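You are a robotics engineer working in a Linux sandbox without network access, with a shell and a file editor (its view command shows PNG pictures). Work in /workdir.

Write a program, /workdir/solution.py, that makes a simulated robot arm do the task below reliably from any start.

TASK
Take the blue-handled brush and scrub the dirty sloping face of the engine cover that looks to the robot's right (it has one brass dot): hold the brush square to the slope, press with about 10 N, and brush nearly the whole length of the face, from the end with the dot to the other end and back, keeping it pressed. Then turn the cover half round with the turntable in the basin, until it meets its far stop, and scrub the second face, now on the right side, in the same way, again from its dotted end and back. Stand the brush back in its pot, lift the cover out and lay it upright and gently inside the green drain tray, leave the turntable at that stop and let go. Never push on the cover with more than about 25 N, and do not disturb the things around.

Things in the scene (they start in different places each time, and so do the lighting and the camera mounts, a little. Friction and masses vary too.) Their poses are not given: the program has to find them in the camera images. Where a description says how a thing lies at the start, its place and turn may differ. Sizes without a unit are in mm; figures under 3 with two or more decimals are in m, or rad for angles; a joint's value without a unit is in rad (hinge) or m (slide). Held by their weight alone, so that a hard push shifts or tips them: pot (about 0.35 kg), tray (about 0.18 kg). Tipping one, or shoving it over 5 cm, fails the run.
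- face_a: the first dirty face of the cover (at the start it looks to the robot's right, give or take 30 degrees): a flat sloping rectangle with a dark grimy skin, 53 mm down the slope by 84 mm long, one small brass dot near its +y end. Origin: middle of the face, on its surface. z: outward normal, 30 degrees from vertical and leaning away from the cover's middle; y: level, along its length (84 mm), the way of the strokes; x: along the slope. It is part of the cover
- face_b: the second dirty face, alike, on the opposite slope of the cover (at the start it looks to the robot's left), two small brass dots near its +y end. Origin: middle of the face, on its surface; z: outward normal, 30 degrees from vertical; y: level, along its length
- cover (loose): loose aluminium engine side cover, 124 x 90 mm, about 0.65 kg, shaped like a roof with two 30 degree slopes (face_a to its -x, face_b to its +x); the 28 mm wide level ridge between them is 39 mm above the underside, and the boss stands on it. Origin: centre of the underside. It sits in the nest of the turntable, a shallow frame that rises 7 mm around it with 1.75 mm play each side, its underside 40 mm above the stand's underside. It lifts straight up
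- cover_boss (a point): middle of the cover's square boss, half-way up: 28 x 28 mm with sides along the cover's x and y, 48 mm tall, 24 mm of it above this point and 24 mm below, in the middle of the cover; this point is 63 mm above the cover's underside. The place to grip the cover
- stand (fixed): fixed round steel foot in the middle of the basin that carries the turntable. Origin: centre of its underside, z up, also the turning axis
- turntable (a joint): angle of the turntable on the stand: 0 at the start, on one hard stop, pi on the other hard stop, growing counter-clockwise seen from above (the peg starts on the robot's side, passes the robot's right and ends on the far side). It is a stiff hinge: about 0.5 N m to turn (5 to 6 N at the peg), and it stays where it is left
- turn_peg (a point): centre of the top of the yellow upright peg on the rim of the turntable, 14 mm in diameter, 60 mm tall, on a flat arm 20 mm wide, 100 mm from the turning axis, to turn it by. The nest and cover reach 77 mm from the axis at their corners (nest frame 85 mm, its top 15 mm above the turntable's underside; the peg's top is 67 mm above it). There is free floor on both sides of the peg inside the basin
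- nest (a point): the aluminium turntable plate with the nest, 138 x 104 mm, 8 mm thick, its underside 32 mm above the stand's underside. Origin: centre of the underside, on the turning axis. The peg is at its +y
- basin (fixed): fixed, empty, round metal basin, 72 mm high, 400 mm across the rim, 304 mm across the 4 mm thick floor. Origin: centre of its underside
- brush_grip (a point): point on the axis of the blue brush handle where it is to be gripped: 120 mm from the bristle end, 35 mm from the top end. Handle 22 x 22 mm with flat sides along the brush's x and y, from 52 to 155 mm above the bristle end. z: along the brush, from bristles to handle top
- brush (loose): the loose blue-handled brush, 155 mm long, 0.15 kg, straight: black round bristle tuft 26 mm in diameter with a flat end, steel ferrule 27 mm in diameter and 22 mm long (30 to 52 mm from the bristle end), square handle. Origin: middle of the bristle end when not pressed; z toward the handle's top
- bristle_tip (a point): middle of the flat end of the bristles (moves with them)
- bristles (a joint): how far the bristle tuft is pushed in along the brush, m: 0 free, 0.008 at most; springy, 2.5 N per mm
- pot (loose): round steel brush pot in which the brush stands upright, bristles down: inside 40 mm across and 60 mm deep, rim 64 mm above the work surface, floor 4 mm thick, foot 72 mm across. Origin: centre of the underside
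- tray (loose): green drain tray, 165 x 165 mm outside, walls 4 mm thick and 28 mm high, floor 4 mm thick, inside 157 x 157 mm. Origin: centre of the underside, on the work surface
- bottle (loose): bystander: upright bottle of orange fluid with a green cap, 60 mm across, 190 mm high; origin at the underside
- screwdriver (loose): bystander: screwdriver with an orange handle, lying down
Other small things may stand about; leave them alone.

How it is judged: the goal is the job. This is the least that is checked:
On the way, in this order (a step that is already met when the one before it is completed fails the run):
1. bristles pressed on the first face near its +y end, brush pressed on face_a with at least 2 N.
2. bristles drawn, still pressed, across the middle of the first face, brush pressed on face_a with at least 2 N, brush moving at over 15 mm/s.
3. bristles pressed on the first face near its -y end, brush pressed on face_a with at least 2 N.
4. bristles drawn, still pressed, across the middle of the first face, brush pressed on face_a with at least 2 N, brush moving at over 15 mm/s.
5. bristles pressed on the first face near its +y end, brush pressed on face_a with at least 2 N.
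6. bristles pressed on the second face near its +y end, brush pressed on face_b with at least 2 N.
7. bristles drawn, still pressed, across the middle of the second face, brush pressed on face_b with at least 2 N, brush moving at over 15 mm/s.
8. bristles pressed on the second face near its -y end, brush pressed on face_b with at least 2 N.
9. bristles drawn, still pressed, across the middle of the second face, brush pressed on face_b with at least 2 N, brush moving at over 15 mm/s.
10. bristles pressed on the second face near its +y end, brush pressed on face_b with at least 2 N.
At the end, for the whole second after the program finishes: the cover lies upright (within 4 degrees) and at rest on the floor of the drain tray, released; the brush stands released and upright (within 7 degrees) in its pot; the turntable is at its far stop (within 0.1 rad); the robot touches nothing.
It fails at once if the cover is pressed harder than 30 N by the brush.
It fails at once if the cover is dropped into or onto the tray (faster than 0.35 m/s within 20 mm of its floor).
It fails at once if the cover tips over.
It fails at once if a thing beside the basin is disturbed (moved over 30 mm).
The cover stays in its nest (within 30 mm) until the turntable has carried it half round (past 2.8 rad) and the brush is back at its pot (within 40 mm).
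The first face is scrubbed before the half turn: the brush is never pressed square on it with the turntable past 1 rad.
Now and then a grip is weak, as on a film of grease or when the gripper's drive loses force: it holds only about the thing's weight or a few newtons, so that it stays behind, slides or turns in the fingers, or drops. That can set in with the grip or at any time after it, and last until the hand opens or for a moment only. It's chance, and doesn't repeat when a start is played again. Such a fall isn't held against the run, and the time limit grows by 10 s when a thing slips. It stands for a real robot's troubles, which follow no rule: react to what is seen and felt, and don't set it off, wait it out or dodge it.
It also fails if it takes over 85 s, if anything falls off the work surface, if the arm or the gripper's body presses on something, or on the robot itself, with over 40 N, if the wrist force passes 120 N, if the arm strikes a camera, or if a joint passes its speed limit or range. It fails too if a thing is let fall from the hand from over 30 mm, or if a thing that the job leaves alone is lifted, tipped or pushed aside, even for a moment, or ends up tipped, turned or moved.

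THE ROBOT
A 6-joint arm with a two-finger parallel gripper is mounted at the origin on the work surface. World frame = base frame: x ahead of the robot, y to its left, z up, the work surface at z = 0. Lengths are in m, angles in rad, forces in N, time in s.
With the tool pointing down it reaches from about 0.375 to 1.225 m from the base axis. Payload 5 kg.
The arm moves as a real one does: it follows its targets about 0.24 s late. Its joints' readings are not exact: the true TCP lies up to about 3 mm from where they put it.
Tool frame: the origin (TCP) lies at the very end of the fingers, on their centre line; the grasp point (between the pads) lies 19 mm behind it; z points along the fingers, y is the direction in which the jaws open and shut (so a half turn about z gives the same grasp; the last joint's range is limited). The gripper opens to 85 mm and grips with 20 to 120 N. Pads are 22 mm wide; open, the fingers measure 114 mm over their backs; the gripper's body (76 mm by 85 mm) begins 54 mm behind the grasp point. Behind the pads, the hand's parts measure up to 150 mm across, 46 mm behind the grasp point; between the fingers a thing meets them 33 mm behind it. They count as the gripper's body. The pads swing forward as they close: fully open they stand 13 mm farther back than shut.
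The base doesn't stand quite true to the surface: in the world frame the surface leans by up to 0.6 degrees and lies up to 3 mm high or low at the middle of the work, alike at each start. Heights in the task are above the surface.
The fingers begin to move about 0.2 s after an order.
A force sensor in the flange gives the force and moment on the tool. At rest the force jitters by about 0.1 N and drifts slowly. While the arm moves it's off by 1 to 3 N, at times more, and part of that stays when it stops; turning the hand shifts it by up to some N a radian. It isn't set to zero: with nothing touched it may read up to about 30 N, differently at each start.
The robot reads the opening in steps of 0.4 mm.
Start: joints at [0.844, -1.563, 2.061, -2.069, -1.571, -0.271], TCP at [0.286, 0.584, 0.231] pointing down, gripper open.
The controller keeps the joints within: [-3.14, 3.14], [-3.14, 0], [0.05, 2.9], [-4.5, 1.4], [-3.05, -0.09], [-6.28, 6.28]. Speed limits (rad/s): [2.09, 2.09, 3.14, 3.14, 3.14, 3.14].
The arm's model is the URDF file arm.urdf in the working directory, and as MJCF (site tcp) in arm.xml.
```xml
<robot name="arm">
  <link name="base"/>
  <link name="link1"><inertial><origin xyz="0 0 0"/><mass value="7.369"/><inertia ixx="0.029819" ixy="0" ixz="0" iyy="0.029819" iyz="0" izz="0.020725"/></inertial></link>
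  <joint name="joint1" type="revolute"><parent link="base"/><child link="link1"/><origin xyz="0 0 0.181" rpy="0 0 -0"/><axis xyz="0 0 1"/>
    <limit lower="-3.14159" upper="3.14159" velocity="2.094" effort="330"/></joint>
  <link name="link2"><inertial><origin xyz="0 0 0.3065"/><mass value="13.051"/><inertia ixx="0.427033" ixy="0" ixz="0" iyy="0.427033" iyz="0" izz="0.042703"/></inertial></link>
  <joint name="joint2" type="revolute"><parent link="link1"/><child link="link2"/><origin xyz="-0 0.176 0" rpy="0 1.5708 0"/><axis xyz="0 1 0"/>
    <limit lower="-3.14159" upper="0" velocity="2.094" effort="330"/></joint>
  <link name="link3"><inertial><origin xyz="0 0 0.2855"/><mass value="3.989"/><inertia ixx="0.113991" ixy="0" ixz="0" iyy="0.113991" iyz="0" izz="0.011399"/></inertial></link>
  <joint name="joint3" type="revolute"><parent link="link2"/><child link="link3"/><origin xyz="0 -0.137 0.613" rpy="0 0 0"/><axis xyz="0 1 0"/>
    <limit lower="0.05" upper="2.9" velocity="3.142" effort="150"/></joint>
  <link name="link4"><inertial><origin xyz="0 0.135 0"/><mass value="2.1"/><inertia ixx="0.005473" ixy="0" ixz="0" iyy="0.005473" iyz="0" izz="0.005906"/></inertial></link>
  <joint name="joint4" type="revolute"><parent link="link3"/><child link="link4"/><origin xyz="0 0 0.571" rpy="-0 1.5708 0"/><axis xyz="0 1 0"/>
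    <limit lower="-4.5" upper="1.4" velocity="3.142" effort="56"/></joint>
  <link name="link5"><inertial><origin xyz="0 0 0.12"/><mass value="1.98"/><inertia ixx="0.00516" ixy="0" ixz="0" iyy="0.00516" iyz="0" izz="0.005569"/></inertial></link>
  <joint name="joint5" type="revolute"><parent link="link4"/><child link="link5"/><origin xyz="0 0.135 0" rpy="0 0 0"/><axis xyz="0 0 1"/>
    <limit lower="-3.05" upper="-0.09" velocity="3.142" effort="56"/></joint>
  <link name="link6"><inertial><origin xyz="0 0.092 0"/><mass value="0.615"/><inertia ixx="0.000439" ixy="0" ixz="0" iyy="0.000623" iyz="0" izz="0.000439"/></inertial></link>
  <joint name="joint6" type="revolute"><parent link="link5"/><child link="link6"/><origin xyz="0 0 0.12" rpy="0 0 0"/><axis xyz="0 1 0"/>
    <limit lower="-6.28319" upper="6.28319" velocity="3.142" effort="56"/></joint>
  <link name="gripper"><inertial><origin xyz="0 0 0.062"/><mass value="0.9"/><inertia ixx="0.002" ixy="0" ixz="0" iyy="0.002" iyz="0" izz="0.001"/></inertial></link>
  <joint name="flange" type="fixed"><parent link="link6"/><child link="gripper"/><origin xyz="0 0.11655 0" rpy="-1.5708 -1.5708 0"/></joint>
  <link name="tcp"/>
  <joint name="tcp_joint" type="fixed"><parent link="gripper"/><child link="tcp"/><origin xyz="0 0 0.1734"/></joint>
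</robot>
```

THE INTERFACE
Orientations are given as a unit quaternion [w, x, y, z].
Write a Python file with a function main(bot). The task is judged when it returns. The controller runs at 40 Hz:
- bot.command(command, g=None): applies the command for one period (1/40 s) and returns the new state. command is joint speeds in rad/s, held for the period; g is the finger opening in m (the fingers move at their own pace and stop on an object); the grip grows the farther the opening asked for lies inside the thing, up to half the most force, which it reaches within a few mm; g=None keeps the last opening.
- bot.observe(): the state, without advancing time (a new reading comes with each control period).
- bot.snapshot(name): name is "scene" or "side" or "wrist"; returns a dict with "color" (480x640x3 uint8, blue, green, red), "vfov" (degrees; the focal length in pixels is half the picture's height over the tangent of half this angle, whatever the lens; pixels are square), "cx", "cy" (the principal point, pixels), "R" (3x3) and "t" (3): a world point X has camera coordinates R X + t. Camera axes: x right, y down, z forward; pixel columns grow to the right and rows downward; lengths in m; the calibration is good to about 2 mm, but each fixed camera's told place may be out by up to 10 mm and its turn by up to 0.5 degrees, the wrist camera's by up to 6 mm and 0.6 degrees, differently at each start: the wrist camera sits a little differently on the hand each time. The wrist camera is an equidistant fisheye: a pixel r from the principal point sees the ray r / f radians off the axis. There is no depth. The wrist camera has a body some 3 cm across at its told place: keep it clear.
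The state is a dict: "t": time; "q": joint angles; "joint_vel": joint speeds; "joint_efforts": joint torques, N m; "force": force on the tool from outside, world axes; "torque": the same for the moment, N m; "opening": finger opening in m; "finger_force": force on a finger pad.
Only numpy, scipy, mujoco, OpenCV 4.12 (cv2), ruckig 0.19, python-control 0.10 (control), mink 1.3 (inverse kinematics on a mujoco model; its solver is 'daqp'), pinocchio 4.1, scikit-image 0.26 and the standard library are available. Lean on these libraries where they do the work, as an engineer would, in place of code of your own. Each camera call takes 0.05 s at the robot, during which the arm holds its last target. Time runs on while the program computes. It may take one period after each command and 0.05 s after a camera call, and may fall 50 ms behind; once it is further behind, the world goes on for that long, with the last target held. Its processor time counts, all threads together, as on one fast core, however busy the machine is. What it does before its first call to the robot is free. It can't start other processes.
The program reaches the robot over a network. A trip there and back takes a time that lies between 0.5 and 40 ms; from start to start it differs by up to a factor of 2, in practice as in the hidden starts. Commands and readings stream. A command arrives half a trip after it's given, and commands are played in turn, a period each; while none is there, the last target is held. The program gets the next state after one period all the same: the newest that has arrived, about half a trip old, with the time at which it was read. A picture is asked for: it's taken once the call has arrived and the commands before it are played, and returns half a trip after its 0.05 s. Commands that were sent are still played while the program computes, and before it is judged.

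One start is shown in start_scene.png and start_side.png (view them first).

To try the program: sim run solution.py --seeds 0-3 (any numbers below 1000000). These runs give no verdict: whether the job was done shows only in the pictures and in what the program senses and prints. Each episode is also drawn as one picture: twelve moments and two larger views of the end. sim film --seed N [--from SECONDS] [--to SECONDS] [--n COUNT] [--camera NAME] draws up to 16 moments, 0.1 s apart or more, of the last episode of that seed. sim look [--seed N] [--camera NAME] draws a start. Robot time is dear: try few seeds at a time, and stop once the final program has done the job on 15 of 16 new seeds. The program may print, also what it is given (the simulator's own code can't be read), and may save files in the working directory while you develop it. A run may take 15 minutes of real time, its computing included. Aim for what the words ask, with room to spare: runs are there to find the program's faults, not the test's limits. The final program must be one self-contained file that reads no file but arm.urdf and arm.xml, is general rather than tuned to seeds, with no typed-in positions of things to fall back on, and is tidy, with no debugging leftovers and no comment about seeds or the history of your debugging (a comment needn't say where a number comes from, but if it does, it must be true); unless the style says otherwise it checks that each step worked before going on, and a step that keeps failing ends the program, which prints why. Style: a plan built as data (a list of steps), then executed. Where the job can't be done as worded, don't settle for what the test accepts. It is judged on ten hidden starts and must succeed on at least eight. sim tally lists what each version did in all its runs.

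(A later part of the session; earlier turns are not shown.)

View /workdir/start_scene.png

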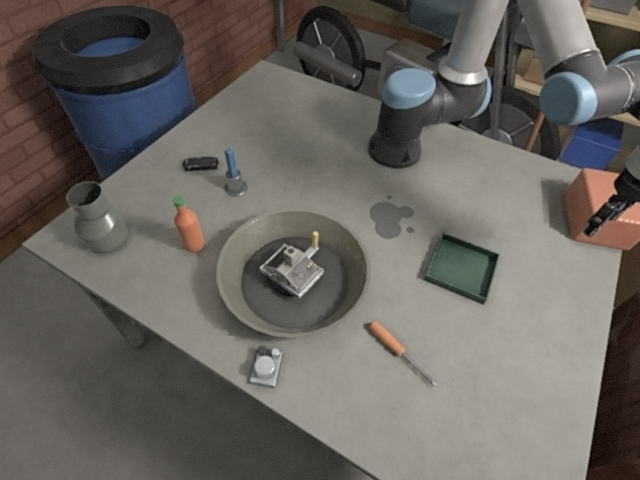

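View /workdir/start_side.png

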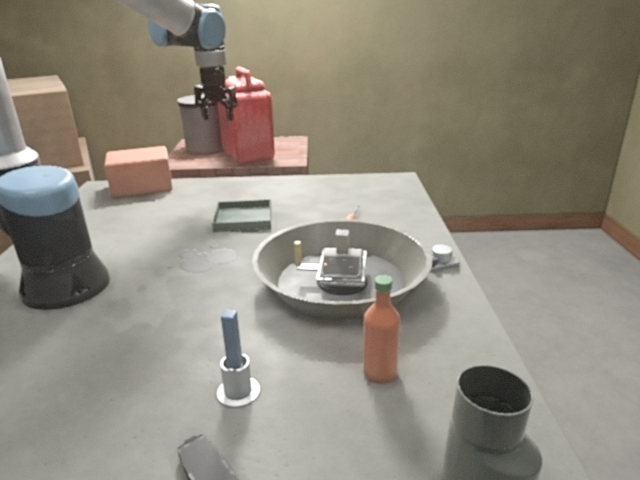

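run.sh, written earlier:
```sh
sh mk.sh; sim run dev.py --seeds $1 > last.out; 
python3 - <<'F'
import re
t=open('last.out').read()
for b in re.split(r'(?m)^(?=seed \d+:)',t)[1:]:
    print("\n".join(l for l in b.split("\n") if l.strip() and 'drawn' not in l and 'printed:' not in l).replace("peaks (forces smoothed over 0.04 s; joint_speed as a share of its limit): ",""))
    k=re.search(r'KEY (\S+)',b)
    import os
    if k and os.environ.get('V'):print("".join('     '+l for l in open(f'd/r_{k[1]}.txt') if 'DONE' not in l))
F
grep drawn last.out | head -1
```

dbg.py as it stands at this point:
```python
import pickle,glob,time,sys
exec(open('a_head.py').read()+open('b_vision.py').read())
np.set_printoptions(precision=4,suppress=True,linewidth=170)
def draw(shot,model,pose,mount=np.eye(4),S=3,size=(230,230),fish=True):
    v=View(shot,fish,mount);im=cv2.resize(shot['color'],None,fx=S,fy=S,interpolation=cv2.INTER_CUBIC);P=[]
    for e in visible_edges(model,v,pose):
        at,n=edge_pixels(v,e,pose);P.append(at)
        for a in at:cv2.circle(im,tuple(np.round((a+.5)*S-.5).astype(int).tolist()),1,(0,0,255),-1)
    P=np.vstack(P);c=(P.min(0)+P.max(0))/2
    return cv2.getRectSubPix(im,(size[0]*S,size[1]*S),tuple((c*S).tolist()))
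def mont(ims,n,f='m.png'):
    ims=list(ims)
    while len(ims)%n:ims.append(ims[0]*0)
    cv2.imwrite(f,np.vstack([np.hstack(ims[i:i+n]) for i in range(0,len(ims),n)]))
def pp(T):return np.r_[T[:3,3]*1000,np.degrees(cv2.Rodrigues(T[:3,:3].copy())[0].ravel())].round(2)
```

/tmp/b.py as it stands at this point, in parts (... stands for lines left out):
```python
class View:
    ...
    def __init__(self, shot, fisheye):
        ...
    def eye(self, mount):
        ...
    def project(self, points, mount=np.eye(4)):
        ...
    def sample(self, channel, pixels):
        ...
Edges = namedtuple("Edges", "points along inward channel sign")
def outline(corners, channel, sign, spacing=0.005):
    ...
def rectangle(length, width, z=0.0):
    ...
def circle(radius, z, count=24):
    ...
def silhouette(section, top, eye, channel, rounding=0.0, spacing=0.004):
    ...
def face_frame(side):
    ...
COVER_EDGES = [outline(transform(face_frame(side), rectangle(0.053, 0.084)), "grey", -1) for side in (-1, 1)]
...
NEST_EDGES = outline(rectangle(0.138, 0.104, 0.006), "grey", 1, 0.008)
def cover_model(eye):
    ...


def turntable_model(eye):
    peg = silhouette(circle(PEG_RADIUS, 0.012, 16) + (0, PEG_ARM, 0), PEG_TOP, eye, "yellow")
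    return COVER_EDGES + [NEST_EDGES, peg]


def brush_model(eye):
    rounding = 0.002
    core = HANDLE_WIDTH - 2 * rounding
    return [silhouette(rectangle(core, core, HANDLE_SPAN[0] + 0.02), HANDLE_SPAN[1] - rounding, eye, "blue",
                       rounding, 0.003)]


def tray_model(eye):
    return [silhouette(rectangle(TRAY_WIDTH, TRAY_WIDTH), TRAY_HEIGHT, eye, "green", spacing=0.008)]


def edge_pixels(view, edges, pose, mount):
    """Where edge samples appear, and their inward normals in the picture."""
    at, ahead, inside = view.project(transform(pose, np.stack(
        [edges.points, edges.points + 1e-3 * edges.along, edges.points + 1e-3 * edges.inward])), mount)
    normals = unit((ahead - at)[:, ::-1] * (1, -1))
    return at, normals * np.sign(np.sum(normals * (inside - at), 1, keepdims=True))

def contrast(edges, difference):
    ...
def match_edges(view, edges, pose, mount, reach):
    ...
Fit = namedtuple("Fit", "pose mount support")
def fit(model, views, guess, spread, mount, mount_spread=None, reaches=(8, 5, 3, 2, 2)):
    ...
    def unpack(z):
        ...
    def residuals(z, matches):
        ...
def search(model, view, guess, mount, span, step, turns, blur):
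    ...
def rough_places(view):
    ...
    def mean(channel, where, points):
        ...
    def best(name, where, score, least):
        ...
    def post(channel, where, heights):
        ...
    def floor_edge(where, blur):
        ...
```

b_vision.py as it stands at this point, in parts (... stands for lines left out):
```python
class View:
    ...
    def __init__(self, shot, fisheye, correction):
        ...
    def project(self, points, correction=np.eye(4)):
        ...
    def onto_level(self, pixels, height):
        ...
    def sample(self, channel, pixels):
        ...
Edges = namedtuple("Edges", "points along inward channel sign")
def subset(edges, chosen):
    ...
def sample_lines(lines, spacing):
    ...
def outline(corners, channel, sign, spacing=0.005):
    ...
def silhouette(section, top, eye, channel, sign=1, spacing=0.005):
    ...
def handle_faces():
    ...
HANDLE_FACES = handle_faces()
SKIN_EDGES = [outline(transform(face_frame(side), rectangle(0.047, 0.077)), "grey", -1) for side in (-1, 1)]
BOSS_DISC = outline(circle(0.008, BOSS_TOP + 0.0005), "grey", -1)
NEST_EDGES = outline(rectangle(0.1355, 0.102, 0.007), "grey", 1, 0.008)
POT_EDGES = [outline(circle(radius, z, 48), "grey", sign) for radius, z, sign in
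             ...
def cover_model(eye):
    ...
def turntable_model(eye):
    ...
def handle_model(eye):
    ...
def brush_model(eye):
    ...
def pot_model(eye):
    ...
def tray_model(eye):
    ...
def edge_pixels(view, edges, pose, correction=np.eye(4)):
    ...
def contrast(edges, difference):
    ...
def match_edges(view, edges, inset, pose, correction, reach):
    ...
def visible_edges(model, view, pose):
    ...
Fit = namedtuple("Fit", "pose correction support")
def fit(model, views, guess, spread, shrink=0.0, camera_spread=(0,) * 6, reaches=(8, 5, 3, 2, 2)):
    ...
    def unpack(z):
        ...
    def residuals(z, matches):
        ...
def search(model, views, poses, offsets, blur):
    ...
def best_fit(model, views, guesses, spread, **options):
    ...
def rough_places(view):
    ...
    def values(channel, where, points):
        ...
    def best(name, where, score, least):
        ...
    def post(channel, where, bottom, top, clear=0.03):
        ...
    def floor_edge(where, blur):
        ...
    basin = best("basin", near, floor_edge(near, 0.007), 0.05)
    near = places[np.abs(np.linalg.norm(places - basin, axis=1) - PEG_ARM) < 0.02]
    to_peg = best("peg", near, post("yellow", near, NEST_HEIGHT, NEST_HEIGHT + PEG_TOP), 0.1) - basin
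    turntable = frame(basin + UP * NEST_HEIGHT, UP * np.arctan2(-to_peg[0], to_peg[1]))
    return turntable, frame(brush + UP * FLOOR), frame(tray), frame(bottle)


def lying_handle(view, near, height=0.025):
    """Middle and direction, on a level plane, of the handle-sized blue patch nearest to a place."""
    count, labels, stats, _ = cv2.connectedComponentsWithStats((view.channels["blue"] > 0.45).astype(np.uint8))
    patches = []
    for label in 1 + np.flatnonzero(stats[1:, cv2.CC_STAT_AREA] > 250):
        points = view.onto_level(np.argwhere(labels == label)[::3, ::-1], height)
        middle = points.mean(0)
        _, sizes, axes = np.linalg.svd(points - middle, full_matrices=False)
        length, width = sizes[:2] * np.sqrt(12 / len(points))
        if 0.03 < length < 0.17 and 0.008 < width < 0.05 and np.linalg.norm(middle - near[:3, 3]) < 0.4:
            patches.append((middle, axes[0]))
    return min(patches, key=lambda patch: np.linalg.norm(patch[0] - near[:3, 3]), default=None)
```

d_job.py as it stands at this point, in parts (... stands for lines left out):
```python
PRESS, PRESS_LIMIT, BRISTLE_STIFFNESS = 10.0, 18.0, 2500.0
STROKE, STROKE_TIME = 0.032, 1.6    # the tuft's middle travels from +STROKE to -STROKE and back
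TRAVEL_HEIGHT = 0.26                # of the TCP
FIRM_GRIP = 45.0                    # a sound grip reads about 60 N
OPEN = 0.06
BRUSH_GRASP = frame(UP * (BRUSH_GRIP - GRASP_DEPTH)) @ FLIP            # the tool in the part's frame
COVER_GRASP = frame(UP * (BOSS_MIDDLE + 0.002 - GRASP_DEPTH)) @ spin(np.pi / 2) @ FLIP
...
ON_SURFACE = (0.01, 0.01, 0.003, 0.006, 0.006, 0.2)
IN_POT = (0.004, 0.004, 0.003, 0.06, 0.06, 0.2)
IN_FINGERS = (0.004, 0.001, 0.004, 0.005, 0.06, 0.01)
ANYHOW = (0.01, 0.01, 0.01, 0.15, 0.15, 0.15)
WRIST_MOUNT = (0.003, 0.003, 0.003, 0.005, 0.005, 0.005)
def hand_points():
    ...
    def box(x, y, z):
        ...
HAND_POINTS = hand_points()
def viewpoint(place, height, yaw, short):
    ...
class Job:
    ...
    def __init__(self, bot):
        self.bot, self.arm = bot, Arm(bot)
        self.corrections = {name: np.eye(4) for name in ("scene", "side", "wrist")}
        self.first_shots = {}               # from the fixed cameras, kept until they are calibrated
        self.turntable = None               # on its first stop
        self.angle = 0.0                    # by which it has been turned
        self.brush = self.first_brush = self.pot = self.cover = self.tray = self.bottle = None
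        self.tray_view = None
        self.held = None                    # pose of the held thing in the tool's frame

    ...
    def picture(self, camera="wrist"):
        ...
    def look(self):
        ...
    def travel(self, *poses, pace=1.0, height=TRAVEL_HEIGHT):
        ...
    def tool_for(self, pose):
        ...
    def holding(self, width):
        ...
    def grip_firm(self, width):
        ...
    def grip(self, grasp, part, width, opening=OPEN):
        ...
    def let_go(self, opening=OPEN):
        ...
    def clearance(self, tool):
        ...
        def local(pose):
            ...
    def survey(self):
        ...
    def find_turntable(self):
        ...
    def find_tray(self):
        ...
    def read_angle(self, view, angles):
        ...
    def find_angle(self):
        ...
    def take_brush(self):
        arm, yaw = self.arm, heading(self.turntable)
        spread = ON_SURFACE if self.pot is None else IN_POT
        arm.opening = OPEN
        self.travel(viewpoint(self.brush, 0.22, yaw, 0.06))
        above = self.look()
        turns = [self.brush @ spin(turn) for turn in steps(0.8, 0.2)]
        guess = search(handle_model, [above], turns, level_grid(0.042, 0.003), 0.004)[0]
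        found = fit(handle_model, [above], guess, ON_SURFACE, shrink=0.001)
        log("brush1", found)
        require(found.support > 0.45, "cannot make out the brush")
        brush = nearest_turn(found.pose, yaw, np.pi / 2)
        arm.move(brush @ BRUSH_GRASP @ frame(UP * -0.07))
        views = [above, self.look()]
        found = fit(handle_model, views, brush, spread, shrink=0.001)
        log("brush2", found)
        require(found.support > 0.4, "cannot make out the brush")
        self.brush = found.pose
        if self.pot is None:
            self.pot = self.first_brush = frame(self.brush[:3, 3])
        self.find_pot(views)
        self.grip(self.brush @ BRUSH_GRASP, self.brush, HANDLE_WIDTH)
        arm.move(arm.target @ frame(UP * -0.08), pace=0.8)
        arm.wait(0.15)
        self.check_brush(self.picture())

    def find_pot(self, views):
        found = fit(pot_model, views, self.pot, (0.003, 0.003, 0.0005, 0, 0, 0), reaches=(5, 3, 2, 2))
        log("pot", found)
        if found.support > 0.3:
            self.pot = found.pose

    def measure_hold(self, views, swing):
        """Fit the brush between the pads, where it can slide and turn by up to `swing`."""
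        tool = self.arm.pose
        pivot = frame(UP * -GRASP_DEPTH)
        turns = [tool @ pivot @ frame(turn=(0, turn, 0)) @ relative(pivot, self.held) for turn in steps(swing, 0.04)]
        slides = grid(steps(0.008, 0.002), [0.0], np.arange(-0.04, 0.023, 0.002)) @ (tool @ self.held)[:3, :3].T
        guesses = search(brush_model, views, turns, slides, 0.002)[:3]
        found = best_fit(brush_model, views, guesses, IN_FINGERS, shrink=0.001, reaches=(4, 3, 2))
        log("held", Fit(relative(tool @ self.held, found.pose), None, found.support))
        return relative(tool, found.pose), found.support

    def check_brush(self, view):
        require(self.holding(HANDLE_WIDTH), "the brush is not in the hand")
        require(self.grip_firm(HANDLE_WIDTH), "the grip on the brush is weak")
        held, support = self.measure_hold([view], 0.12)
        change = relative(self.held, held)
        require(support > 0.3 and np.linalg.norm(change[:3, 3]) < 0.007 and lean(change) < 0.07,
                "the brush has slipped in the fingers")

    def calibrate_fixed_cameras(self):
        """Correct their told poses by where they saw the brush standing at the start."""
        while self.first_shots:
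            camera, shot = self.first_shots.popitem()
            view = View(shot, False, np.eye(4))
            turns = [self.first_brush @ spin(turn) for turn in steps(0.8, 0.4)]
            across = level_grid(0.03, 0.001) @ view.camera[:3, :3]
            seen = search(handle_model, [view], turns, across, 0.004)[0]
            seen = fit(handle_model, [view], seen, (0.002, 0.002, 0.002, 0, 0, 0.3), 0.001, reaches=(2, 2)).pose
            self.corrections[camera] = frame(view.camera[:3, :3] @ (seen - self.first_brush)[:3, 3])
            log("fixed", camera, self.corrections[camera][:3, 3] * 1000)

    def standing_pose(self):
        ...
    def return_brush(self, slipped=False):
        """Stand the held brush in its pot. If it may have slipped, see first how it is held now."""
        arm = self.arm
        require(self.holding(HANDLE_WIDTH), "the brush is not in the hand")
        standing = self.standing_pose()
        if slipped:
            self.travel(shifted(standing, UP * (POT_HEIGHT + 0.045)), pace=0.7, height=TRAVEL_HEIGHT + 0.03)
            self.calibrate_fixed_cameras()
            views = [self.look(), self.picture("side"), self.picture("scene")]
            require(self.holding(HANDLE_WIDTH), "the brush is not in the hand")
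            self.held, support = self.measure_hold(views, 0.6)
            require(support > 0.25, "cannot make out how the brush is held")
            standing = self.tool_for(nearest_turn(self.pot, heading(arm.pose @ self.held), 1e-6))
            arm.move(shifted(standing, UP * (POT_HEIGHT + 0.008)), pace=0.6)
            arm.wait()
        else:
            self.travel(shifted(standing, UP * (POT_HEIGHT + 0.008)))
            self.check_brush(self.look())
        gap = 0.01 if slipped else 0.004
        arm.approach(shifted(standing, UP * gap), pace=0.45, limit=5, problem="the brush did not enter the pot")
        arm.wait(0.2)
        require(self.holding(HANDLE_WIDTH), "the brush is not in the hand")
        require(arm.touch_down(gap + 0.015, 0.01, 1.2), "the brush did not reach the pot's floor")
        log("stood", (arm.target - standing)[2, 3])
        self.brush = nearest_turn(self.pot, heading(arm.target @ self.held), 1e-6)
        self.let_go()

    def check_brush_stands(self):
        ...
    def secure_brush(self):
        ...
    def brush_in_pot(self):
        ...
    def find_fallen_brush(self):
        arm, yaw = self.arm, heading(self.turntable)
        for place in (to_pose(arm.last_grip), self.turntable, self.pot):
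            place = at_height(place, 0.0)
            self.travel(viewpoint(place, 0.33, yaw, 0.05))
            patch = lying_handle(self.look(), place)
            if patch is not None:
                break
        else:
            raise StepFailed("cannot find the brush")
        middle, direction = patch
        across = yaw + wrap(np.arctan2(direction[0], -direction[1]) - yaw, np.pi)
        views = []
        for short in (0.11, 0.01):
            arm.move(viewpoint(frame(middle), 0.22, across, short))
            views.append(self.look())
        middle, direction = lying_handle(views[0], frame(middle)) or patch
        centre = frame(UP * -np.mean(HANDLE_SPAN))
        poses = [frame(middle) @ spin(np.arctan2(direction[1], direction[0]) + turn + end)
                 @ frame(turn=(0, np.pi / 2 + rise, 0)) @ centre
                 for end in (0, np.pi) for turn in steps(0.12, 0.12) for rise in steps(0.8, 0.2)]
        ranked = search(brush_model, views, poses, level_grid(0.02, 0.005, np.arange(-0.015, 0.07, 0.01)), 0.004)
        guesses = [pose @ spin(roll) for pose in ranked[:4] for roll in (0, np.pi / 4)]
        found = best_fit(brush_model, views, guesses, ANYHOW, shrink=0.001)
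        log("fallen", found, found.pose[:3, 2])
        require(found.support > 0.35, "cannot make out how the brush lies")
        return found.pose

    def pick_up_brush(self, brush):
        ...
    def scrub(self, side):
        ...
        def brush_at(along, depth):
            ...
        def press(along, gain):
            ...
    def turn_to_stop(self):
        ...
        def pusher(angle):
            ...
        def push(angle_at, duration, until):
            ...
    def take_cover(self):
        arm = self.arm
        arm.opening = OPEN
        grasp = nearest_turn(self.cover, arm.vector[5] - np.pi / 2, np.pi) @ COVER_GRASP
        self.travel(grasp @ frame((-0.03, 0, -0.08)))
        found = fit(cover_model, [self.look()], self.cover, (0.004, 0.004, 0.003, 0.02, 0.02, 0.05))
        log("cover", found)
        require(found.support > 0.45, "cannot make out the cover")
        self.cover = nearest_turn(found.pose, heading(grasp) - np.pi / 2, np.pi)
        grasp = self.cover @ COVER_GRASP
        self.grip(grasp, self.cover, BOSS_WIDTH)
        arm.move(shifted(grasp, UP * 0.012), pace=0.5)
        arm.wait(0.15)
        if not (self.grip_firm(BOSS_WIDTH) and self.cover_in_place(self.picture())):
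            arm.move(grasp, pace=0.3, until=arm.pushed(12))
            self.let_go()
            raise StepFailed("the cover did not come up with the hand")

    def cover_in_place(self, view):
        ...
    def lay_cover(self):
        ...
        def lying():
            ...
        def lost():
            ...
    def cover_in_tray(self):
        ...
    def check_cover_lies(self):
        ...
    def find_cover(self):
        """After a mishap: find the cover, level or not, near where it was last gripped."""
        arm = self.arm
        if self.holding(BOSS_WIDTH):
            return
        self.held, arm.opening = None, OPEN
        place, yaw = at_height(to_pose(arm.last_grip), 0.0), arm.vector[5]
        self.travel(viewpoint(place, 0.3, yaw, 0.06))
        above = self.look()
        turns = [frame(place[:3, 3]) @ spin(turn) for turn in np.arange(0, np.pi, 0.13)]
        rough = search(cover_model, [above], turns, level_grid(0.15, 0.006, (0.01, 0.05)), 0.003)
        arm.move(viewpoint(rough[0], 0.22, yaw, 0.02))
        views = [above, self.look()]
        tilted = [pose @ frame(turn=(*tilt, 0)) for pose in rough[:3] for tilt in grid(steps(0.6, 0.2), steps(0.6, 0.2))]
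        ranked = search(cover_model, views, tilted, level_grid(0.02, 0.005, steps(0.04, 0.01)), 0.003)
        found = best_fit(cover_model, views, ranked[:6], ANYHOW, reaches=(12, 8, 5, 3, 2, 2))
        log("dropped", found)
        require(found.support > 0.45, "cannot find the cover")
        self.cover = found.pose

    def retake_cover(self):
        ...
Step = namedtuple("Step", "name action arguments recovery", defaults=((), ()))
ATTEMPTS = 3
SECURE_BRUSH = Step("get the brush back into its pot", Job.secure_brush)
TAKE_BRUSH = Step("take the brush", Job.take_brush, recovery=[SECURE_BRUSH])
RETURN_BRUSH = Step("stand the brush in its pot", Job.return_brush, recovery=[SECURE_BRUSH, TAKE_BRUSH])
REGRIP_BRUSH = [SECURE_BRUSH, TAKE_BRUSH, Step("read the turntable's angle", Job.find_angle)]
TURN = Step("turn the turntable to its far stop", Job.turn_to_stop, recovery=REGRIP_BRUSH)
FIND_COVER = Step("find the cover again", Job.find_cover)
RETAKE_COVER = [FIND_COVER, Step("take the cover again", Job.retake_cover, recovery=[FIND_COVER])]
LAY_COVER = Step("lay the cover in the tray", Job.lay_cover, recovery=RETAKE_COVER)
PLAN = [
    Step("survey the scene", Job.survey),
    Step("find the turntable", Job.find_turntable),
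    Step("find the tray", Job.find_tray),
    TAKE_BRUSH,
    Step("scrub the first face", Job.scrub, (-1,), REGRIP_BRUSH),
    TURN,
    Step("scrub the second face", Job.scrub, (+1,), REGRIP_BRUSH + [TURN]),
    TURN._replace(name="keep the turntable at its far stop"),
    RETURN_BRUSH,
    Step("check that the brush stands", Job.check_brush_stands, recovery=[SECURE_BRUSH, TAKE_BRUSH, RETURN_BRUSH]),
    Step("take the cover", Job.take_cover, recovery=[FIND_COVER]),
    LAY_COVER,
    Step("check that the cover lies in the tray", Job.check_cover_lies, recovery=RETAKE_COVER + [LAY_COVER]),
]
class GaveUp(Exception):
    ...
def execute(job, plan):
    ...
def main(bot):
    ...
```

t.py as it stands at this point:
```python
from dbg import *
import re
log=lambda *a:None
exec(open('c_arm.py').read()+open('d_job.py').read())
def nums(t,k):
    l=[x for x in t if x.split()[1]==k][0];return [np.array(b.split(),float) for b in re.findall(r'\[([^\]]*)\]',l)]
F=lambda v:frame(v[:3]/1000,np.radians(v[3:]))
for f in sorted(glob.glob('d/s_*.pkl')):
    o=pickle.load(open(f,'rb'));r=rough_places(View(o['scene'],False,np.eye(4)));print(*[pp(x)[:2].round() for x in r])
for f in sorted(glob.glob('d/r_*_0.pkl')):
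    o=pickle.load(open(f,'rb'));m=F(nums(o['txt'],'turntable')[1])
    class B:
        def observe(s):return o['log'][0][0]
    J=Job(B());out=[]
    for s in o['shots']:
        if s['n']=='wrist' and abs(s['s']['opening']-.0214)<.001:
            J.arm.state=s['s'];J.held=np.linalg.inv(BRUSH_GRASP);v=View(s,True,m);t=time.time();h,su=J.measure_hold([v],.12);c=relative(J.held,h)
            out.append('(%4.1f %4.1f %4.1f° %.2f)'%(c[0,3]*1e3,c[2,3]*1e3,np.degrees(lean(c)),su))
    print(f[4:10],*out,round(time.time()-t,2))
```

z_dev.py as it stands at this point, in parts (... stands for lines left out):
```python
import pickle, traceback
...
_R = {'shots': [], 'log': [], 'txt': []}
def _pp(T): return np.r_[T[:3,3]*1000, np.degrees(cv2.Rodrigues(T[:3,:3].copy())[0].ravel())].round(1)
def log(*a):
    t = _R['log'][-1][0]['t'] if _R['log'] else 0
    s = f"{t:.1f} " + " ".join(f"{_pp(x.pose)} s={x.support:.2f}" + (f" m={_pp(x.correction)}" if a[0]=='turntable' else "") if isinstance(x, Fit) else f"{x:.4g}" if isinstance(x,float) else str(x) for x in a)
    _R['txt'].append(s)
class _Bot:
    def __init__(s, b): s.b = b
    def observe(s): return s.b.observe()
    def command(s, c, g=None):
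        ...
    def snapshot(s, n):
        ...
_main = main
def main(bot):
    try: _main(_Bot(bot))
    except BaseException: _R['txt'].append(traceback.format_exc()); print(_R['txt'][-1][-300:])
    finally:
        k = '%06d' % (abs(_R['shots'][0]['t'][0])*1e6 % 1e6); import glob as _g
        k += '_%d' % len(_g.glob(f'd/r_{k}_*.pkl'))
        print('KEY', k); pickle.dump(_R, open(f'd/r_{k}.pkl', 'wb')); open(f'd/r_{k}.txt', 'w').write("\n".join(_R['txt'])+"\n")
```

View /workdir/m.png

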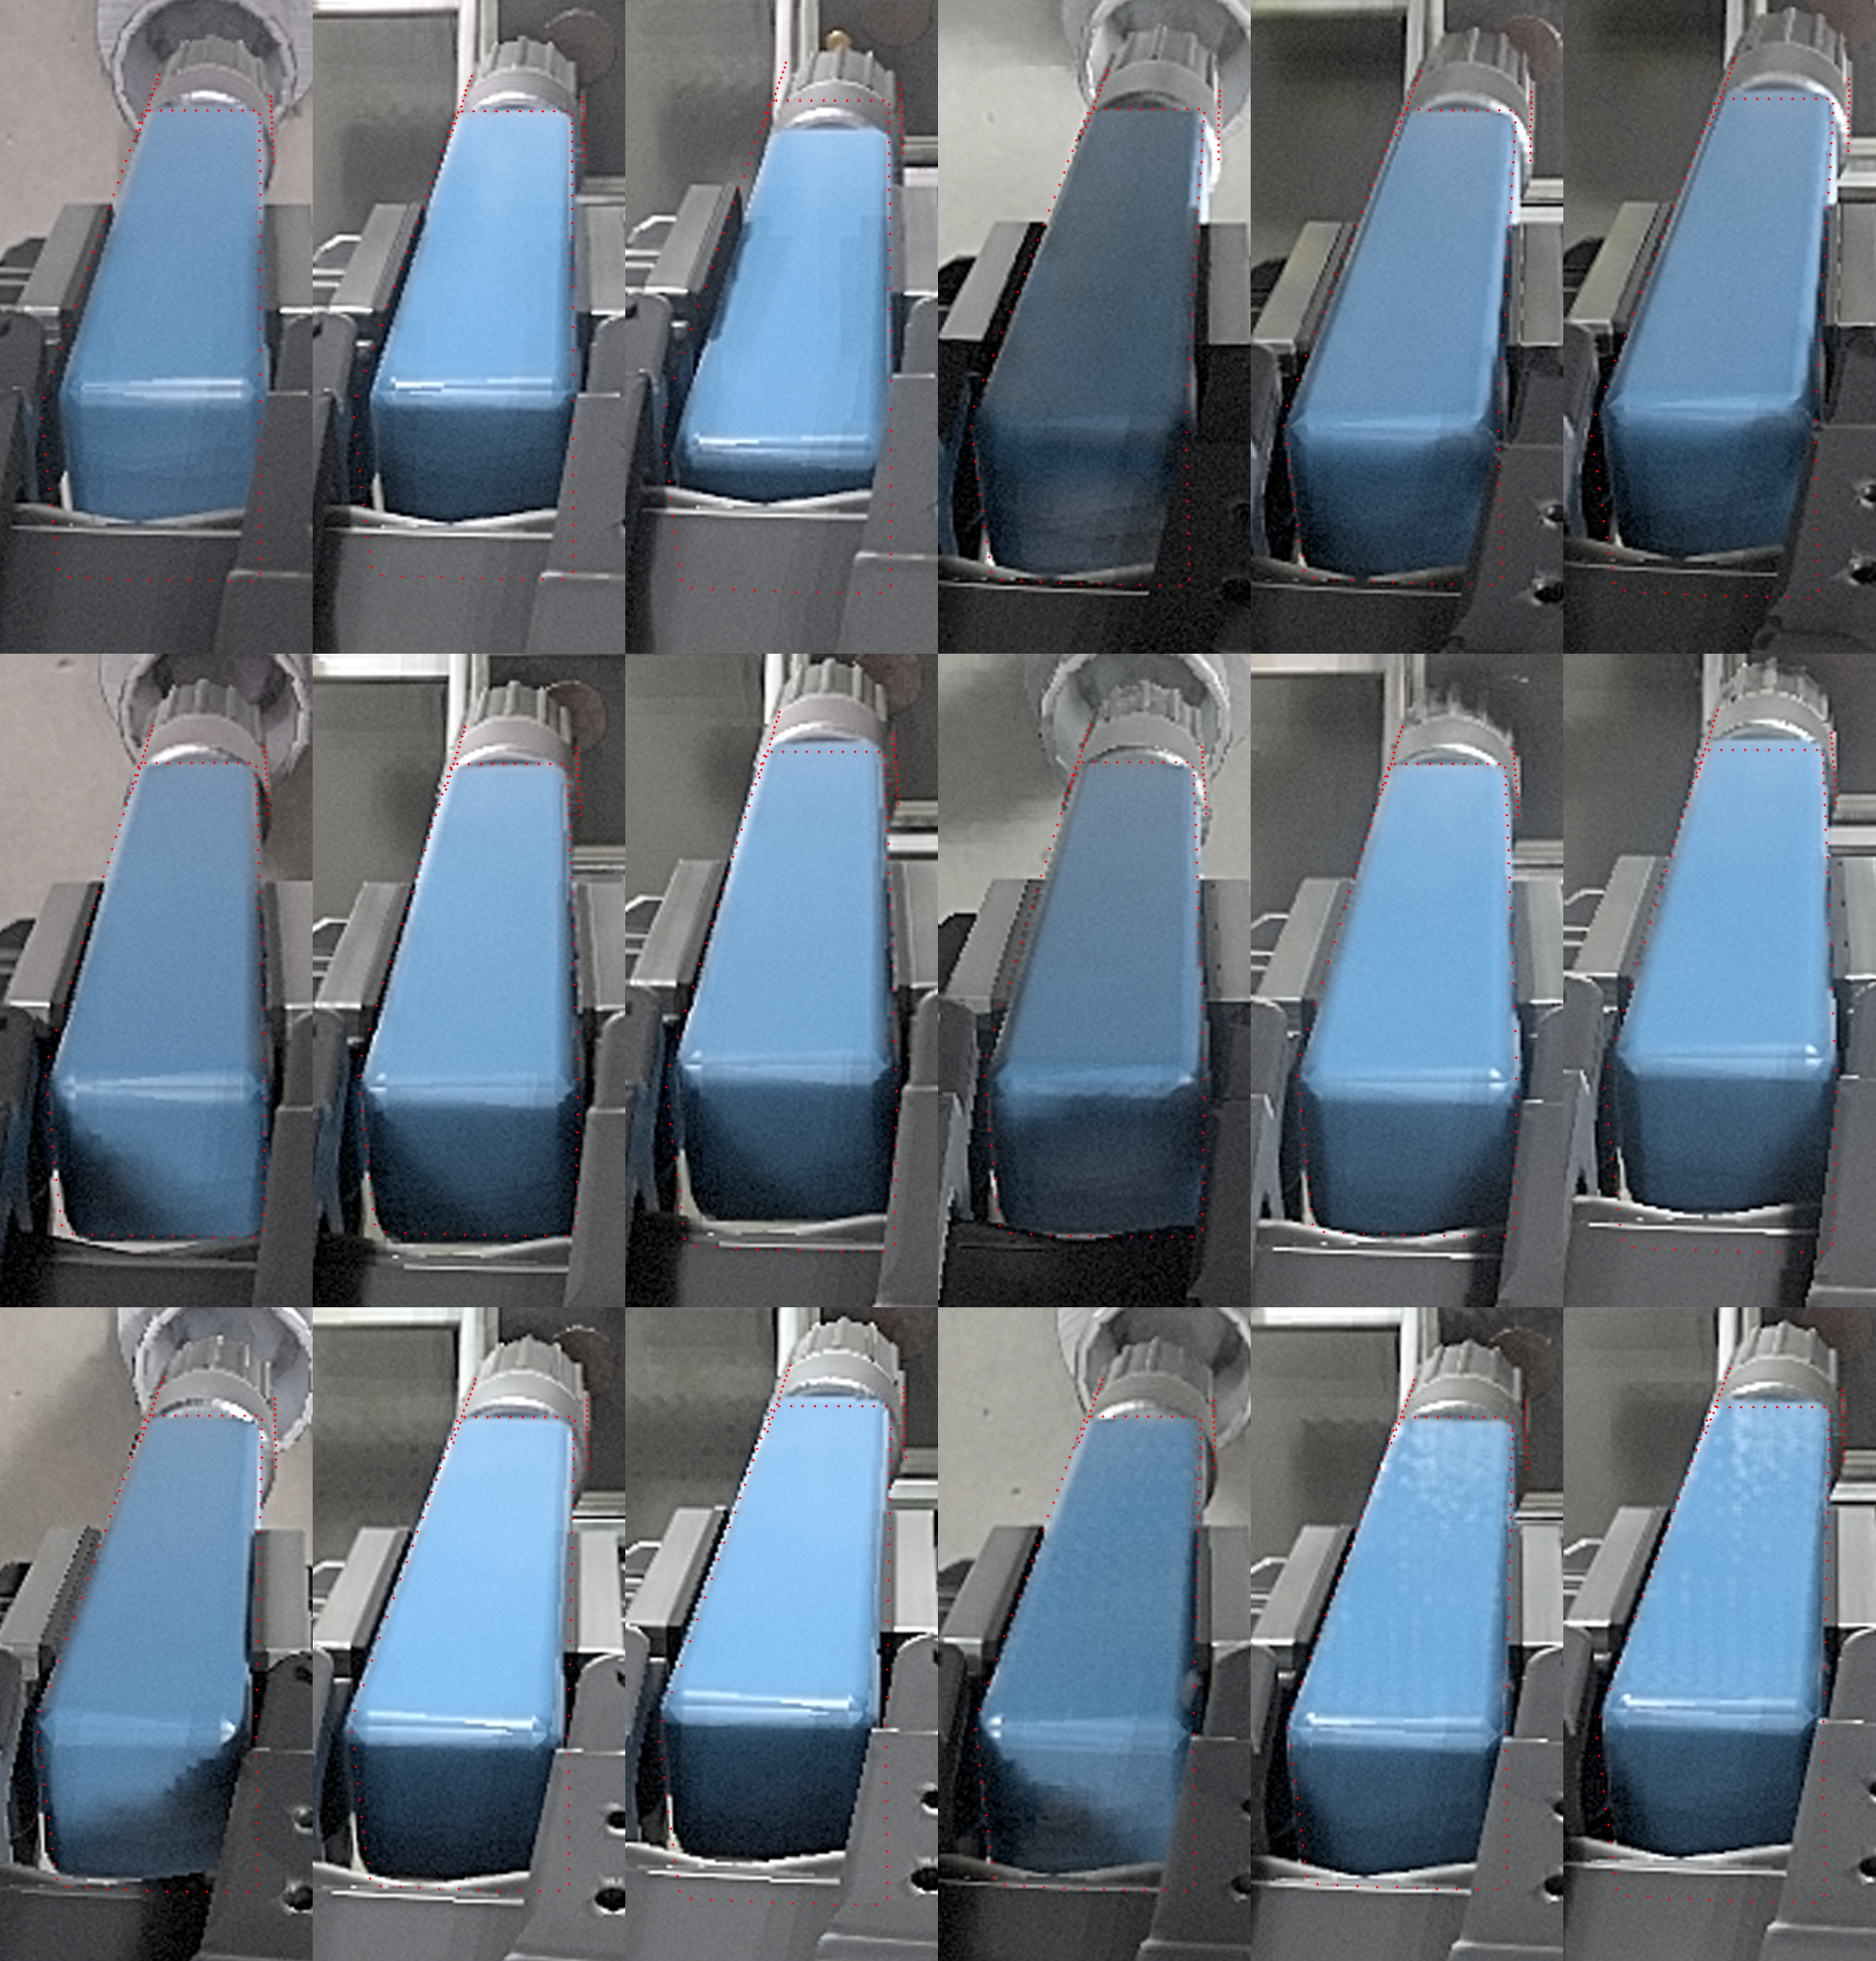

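```bash
cd /workdir; python3 - <<'E'
s=open('b_vision.py').read()
s=s.replace('''def brush_model(eye):
    """The handle and the sides of the ferrule and tuft."""
    head = silhouette(circle(TUFT_RADIUS, 0.002, 16), HANDLE_SPAN[0], eye, "grey", 0)
    return handle_model(eye) + [subset(head, np.abs(head.along[:, 2]) > 0.5)]
''','''def brush_model(eye):
    """The handle and the sides of the ferrule and tuft."""
    head = silhouette(circle(TUFT_RADIUS, 0.002, 16), HANDLE_SPAN[0] - 0.004, eye, "grey", 0)
    return handle_model(eye) + [subset(head, np.abs(head.along[:, 2]) > 0.5)]


def held_brush_model(eye):
    """The hand hides part of the handle's top, but the edge between it and a side stands out."""
    parts = [subset(edges, edges.points[:, 2] < HANDLE_SPAN[1] - 0.002) for edges in brush_model(eye)]
    top = HANDLE_FACES[0][1]
    near = np.sum(top.inward * unit(eye - top.points), 1) < -0.15
    return parts + [subset(top, near & (eye[2] > HANDLE_SPAN[1]))._replace(channel="grey", sign=0)]
''')
s=s.replace('''def lying_handle''','''def handle_end_offset(view, brush):
    """Pixels by which the blue of the handle's front ends short of where this pose puts its end."""
    across = steps(0.006, 0.002)
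    end = Edges(grid([HANDLE_WIDTH / 2], across, HANDLE_SPAN[:1]), np.tile((0, 1, 0), (len(across), 1)),
                np.tile(UP, (len(across), 1)), "blue", 1)
    at, normals = edge_pixels(view, end, brush)
    offsets = steps(20, 0.5)
    profile = view.sample("blue", at[:, None] + offsets[:, None] * normals[:, None]).mean(0)
    rise = profile[6:] - profile[:-6]
    return offsets[3 + rise.argmax()] if rise.max() > 0.06 else np.inf


def lying_handle''')
open('b_vision.py','w').write(s)
s=open('d_job.py').read()
a=s.index('        held, support = self.measure_hold([view], 0.12)');b=s.index('    def calibrate_fixed')
s=s[:a]+'''        offset = handle_end_offset(view, self.arm.pose @ self.held)
        log("end", offset, self.end_offset)
        require(abs(offset - self.end_offset) < 4, "the brush has slipped in the fingers")

'''+s[b:]
s=s.replace('''        arm.move(arm.target @ frame(UP * -0.08), pace=0.8)
        arm.wait(0.15)
        self.check_brush(self.picture())''','''        self.end_offset = np.clip(handle_end_offset(self.picture(), arm.pose @ self.held), -6, 6)
        arm.move(arm.target @ frame(UP * -0.025), pace=0.8)
        self.check_brush(self.look())
        arm.move(arm.target @ frame(UP * -0.05))''')
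s=s.replace('''        self.tray_view = None
''','''        self.tray_view = None
        self.end_offset = 0.0               # of the handle's end in the picture, just after gripping
''')
s=s.replace('''def measure_hold(self, views, swing):
        """Fit the brush between the pads, where it can slide and turn by up to `swing`."""''','''def measure_hold(self, views):
        """Fit the brush between the pads, where it can slide and swing."""''').replace("steps(swing, 0.04)","steps(0.6, 0.04)").replace("self.measure_hold(views, 0.6)","self.measure_hold(views)")
s=s.replace("search(brush_model, views, turns, slides","search(held_brush_model, views, turns, slides").replace("best_fit(brush_model, views, guesses, IN_FINGERS","best_fit(held_brush_model, views, guesses, IN_FINGERS")
s=s.replace('''        log("held", Fit(relative(tool @ self.held, found.pose), None, found.support))''','''        log("held", Fit(relative(tool @ self.held, found.pose), None, found.support)); log("POSE", found.pose, views, held_brush_model)''')
s=s.replace('''log("fallen", found, found.pose[:3, 2])''','''log("fallen", found, found.pose[:3, 2]); log("POSE", found.pose, views, brush_model)''').replace('''log("dropped", found)''','''log("dropped", found); log("POSE", found.pose, views, cover_model)''')
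s=s.replace('''        arm.move(shifted(grasp, UP * 0.012), pace=0.5)
        arm.wait(0.15)
        if not (self.grip_firm(BOSS_WIDTH) and self.cover_in_place(self.picture())):''','''        arm.move(shifted(grasp, UP * 0.012), pace=0.5)
        if not (self.cover_in_place(self.look()) and self.grip_firm(BOSS_WIDTH)):''')
open('d_job.py','w').write(s)
E
cat > t.py <<'E'
from dbg import *
import re
log=lambda *a:None
exec(open('c_arm.py').read()+open('d_job.py').read())
def nums(t,k):
    l=[x for x in t if x.split()[1]==k][0];return [np.array(b.split(),float) for b in re.findall(r'\[([^\]]*)\]',l)]
F=lambda v:frame(v[:3]/1000,np.radians(v[3:]))
for f in sorted(glob.glob('d/r_*_0.pkl')):
    o=pickle.load(open(f,'rb'));m=F(nums(o['txt'],'turntable')[1])
    class B:
        def observe(s):return o['log'][0][0]
    J=Job(B());out=[];he=View(o['shots'][1],True,m).camera@J.arm.forward(o['shots'][1]['s']['q'])
    for s in o['shots']:
        if s['n']=='wrist' and abs(s['s']['opening']-.0214)<.001:
            v=View(s,True,m);out.append(float(handle_end_offset(v,np.linalg.inv(v.camera)@he@np.linalg.inv(BRUSH_GRASP))))
    print(f[4:10],*out)
E
python3 t.py
cat > z_dev.py <<'E'

import pickle, traceback, json
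np.set_printoptions(precision=2, suppress=True, linewidth=170)
_R = {'shots': [], 'log': [], 'txt': [], 'poses': []}
_I = {'on': None, 'done': {}}
def _pp(T): return np.r_[T[:3,3]*1000, np.degrees(cv2.Rodrigues(T[:3,:3].copy())[0].ravel())].round(1)
def log(*a):
    t = _R['log'][-1][0]['t'] if _R['log'] else 0
    if a[0] == 'POSE':
        _R['poses'].append((a[1], [(len(_R['shots'])-len(a[2])+i, v.camera) for i, v in enumerate(a[2])], a[3].__name__)); return
    if a[0] == 'DONE': _I['done'].setdefault(a[1], t)
    s = f"{t:.1f} " + " ".join(f"{_pp(x.pose)} s={x.support:.2f}" + (f" m={_pp(x.correction)}" if a[0]=='turntable' else "") if isinstance(x, Fit) else f"{x:.4g}" if isinstance(x,float) else str(x) for x in a)
    _R['txt'].append(s)
class _Bot:
    def __init__(s, b): s.b = b; s.inj = None; s.state = 0
    def observe(s): return s.b.observe()
    def command(s, c, g=None):
        if s.inj and s.inj[0] in _I['done'] and s.state < 2:
            dt = _R['log'][-1][0]['t'] - _I['done'][s.inj[0]] - s.inj[1]
            if dt > 0:
                if s.state == 0: log('INJECT', s.inj); s.state = 1
                if g or dt > s.inj[3]: s.state = 2
                else: g = s.inj[2]
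        st = s.b.command(c, g); _R['log'].append((st, c, g)); return st
    def snapshot(s, n):
        c = s.b.snapshot(n); _R['shots'].append(dict(c, n=n, s=s.b.observe()))
        if len(_R['shots']) == 1: s.inj = json.load(open('inj.json')).get('%06d' % (abs(c['t'][0])*1e6 % 1e6))
        return c
_main = main
def main(bot):
    try: _main(_Bot(bot))
    except BaseException: _R['txt'].append(traceback.format_exc()); print(_R['txt'][-1][-300:])
    finally:
        k = '%06d' % (abs(_R['shots'][0]['t'][0])*1e6 % 1e6); import glob as _g
        k += '_%d' % len(_g.glob(f'd/r_{k}_*.pkl'))
        ff = [(round(s['t'],1), s['finger_force']) for i,(s,c,g) in enumerate(_R['log']) if i>40 and all(x[2]==0 for x in _R['log'][i-32:i+1:4]) and s['finger_force']<50]
        if ff: print('WEAK', ff[0], ff[-1])
        print('KEY', k); pickle.dump(_R, open(f'd/r_{k}.pkl', 'wb')); open(f'd/r_{k}.txt', 'w').write("\n".join(_R['txt'])+"\n")
E
cat > inj.py <<'E'
import json,sys
K=dict(zip(range(16),"271475 244807 290080 288707 240124 305771 259607 278511 278462 277623 283195 281230 316842 246553 282105 259047".split()))
json.dump({K[k]:v for k,v in eval(sys.argv[1]).items()},open('inj.json','w'))
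E
cat > ov.py <<'E'
from dbg import *
import dbg
ims=[]
for k in sys.argv[1:]:
    o=pickle.load(open(f'd/r_{k}.pkl','rb'))
    for pose,vs,mod in o['poses']:
        for i,cam in vs:
            s=o['shots'][i];w=s['n']=='wrist';told=frame(s['t']);told[:3,:3]=s['R']
            ims.append(draw(s,getattr(dbg,mod),pose,cam@np.linalg.inv(told),2 if w else 5,(250,250) if w else (100,100),w))
mont(ims,min(4,len(ims)))
E
python3 inj.py '{11:("take the brush",4.5,.0221,99), 12:("take the brush",5,.03,99), 13:("take the cover",1.2,.036,99)}'; V=1 sh run.sh 10-13
```

```text
240124 -2.0 0.0 -0.5 12.0
244807 1.0 0.5 0.0 0.0 1.0 0.0 0.0 0.0
259607 1.0 0.5 0.0 0.0 1.5 0.5 0.5 0.5
277623 1.0 1.5 0.0 0.0 1.0 0.0 0.0 1.0
278462 0.0 1.5 -0.5 -0.5 1.5 -0.5 -0.5 1.5
278511 0.0 2.0 0.0 0.0 2.0 0.0 0.0 1.5
288707 -1.5 0.0 -1.0 -1.0 0.5 -1.0 -1.0 0.5
290080 -3.0 -1.5 -1.5 -1.5 -0.5 -1.5 -1.5 -1.5
305771 0.0 0.5 -0.5 -1.0 -0.5 -1.0 -1.0 0.5
seed 10: ran (53.51 s, 0.12 s of it while the program computed)
  {'wrist_N': 17.87, 'joint_speed': 0.75}
    51.8 s: the job is done
    KEY 283195_0
     0.0 bottle [ 0.74 -0.27  0.  ]
     3.8 turntable [562.    6.8  41.7   0.5  -0.4  71. ] s=0.93 m=[-3.5  3.5  1.1 -0.  -0.3 -0.1]
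     5.8 tray [400.7 344.3  -0.5   0.    0.   14.4] s=0.97
     7.9 brush1 [ 512.1 -368.4    3.9   -0.    -0.     2.6] s=0.82
     8.8 brush2 [ 511.8 -367.6   -0.2    0.1   -0.1   92.7] s=0.68
     8.8 pot [ 509.  -367.5   -0.5    0.     0.     0. ] s=0.66
     10.3 grip 0.02138 62.21
     11.0 end 1.5 -0.5
     13.2 end 0.5 -0.5
     18.7 scrub 0.003881 8.903 9.899 10.47
     19.2 angle 0.005077 [562.3   7.   42.2   0.5  -0.3  71.3] s=0.76
     21.4 end 2 -0.5
     27.0 turn 3.166 6.818
     28.0 angle 3.147 [ 560.5    5.    41.6    0.4    0.5 -108.7] s=0.76
     30.2 end 0.5 -0.5
     35.8 scrub 0.003598 8.967 9.982 11.15
     36.3 angle 3.131 [ 560.6    7.2   42.1    0.4    0.5 -109.6] s=0.68
     38.0 end 2.5 -0.5
     39.8 stood 0
     41.1 standing [ 510.8 -367.5   -0.7    0.1   -0.5   73.5] s=0.84
     43.3 cover [ 560.4    9.1   40.8    0.4    0.6 -108.9] s=0.93
     44.9 grip 0.02738 60.65
     45.7 heldcover [ 0.3  0.4 -0.4 -0.1  0.   0.1] s=0.70
     48.3 tray2 [398.  343.4  -3.3   0.1  -0.   14.1] s=0.61
     48.3 heldcover [ 0.3  0.7 -0.6  0.3 -0.1  0.2] s=0.70
     50.5 laid 0.0035 True
     51.8 lying [397.4 343.9   3.9   0.7  -0.5 104.1] s=0.90

seed 11: ran (25.05 s, 0.72 s of it while the program computed)
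  {'wrist_N': 8.29, 'joint_speed': 0.75}
    16.7 s: could not scrub the first face: the grip on the brush is weak
    18.8 s: could not get the brush back into its pot: cannot make out how the brush is held
    20.8 s: could not get the brush back into its pot: cannot make out how the brush is held
    23.1 s: could not get the brush back into its pot: cannot make out how the brush is held
    Stopped: could not get the brush back into its pot in 3 tries: cannot make out how the brush is held
    KEY 281230_0
     0.0 bottle [ 0.68 -0.35  0.  ]
     4.1 turntable [ 595.2 -110.    41.7    0.2   -0.5   64.5] s=0.91 m=[ 1.9  4.3  1.3 -0.2  0.2  0. ]
     6.0 tray [488.3 306.2   0.6  -0.   -0.    1.9] s=0.96
     8.2 brush1 [ 409.9 -370.5    4.     0.     0.   -12.3] s=0.88
     8.9 brush2 [ 409.4 -370.1   -1.4    0.1   -0.1   78.8] s=0.78
     8.9 pot [ 411.8 -370.3   -1.5    0.     0.     0. ] s=0.70
     10.5 grip 0.02138 62.39
     11.2 end 1.5 -0.5
     13.2 end 0.5 -0.5
     16.1 INJECT ['take the brush', 4.5, 0.0221, 99]
     16.7 FAIL scrub the first face the grip on the brush is weak
     18.4 fixed side [-0.32 -4.66  0.11]
     18.4 fixed scene [-1.16 -5.16  0.09]
     18.8 held [ 25.1  -0.8   6.    0.  -16.1  -0. ] s=0.15
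     18.8 FAIL get the brush back into its pot cannot make out how the brush is held
     20.8 held [ 38.2   0.1 -23.4   0.  -20.4   0. ] s=0.14
     20.8 FAIL get the brush back into its pot cannot make out how the brush is held
     23.1 held [ 77.1   0.2 -10.8   0.  -35.8   0. ] s=0.12
     23.1 FAIL get the brush back into its pot cannot make out how the brush is held

seed 12: ran (84.38 s, 0.86 s of it while the program computed)
  {'wrist_N': 18.08, 'joint_speed': 0.75}
    17.2 s: could not scrub the first face: the grip on the brush is weak
    82.7 s: the job is done
    KEY 316842_0
     0.0 bottle [ 0.77 -0.3   0.  ]
     3.8 turntable [620.4  56.2  47.7   0.4  -0.3  72.2] s=0.95 m=[-0.3 -1.2 -0.5  0.  -0.2 -0. ]
     5.8 tray [ 418.  -350.5   -0.3    0.    -0.   -10.7] s=0.99
     8.1 brush1 [353.9 437.1   4.1  -0.    0.  -35. ] s=0.88
     8.9 brush2 [354.6 437.    7.3  -0.1  -0.1  54.1] s=0.69
     8.9 pot [351.2 435.5   7.4   0.    0.    0. ] s=0.55
     10.5 grip 0.02138 62.11
     11.2 end 3 0
     13.8 end 2 0
     16.6 INJECT ['take the brush', 5, 0.03, 99]
     17.2 FAIL scrub the first face the grip on the brush is weak
     19.0 inpot 0.08948
     22.9 fallen [587.6   1.5  16.4  42.8  55.  -81.1] s=0.77 [ 0.1  -0.89  0.45]
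     22.9 pickup 25 0.12 0.019 38.13
     26.8 grip 0.02212 59.81
     29.7 fixed side [-14.34   8.1   -0.21]
     29.7 fixed scene [-5.21  8.26  0.17]
     30.0 held [-32.6  -0.   11.2   0.1  12.9   0. ] s=0.65
     33.1 stood 0.005
     35.2 brush1 [352.5 436.1   7.4  -0.   -0.   72. ] s=0.80
     36.0 brush2 [355.1 437.5   7.9  -0.1  -1.2  71.2] s=0.78
     36.0 pot [351.3 435.6   7.6   0.    0.    0. ] s=0.57
     37.5 grip 0.02138 62.16
     38.2 end 5 3
     40.4 angle 0.009275 [621.4  57.1  47.5   0.4  -0.2  72.7] s=0.84
     41.8 end 4 3
     47.5 scrub 0.00735 9.075 9.86 10.51
     48.0 angle 0.009682 [620.   53.2  47.8   0.4  -0.2  72.7] s=0.73
     50.1 end 5 3
     56.0 turn 3.19 7.225
     57.1 angle 3.156 [ 619.8   55.7   47.8    0.3    0.4 -107. ] s=0.76
     59.2 end 4 3
     65.1 scrub 0.006876 8.932 9.963 11.1
     65.6 angle 3.13 [ 618.5   53.6   48.4    0.3    0.4 -108.5] s=0.60
     67.8 end 5 3
     69.6 stood 0
     70.9 standing [351.4 433.3   7.4   0.3   0.1  75.9] s=0.81
     73.3 cover [ 618.8   58.4   47.7    0.5    0.4 -107.8] s=0.95
     74.8 grip 0.02738 61.12
     75.7 heldcover [ 0.2  0.9 -0.5  0.1  0.   0.1] s=0.71
     78.4 tray2 [ 418.4 -350.     2.5    0.1    0.   -10.7] s=0.77
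     78.4 heldcover [ 0.2  0.9 -0.6  0.   0.   0.1] s=0.69
     81.3 laid -0.000625 True
     82.7 lying [ 418.  -349.5    5.7    0.2   -0.4   79.3] s=0.92

seed 13: ran (63.93 s, 1.45 s of it while the program computed)
  {'wrist_N': 16.86, 'joint_speed': 0.75}
    49.9 s: could not lay the cover in the tray: the cover has dropped from the hand
    62.2 s: the job is done
    KEY 246553_0
4 run
     0.0 bottle [ 0.76 -0.34  0.  ]
     3.8 turntable [633.8  36.   46.6   0.3  -0.5  76.5] s=0.94 m=[ 2.7  0.7 -0.2  0.2  0.2  0. ]
     5.8 tray [ 515.5 -260.8   -0.3    0.    -0.     0. ] s=0.94
     7.7 brush1 [344.9 354.2   4.1   0.    0.   19.6] s=0.82
     8.7 brush2 [346.  354.3   5.4  -0.2  -0.3 107.3] s=0.73
     8.7 pot [343.5 352.7   5.6   0.    0.    0. ] s=0.65
     10.2 grip 0.02138 62.19
     10.9 end 2.5 2.5
     13.4 end 1 2.5
     19.3 scrub 0.008329 9.046 9.859 10.88
     19.8 angle 0.006494 [633.6  33.3  46.9   0.3  -0.5  76.8] s=0.72
     21.9 end 2.5 2.5
     27.7 turn 3.181 6.3
     28.8 angle 3.156 [ 632.9   35.2   46.8    0.6    0.3 -102.7] s=0.76
     30.9 end 1.5 2.5
     36.9 scrub 0.008357 8.722 9.915 10.95
     37.4 angle 3.128 [ 632.    33.7   47.1    0.6    0.3 -104.3] s=0.65
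     39.5 end 2 2.5
     41.4 stood -0.00075
     42.7 standing [343.8 353.8   5.4   0.6  -0.5  77.7] s=0.85
     45.0 cover [ 631.8   37.9   46.4    0.5    0.7 -103.4] s=0.97
     46.6 grip 0.02738 60.39
     47.4 heldcover [-0.4  0.5 -0.8  0.1 -0.   0. ] s=0.69
     48.6 INJECT ['take the cover', 1.2, 0.036, 99]
     49.9 FAIL lay the cover in the tray the cover has dropped from the hand
     52.5 dropped [ 509.3 -277.2    3.1    0.5   -0.5   85.6] s=0.95
     54.5 cover [ 508.8 -277.3    4.4    0.5   -0.5   85.6] s=0.95
     56.0 grip 0.02738 61.06
     56.9 heldcover [-0.3  0.7 -0.5  0.1  0.   0. ] s=0.70
     58.7 tray2 [ 515.2 -264.2   -1.9    0.    -0.    -0.4] s=0.66
     58.7 heldcover [-0.4  0.7 -0.6  0.1  0.   0. ] s=0.70
     60.9 laid 0.003125 True
     62.2 lying [ 514.7 -264.1    4.8    0.6   -0.4   89.6] s=0.94

seed 10 drawn, picture: /workdir/pics/film_33_10.png
```

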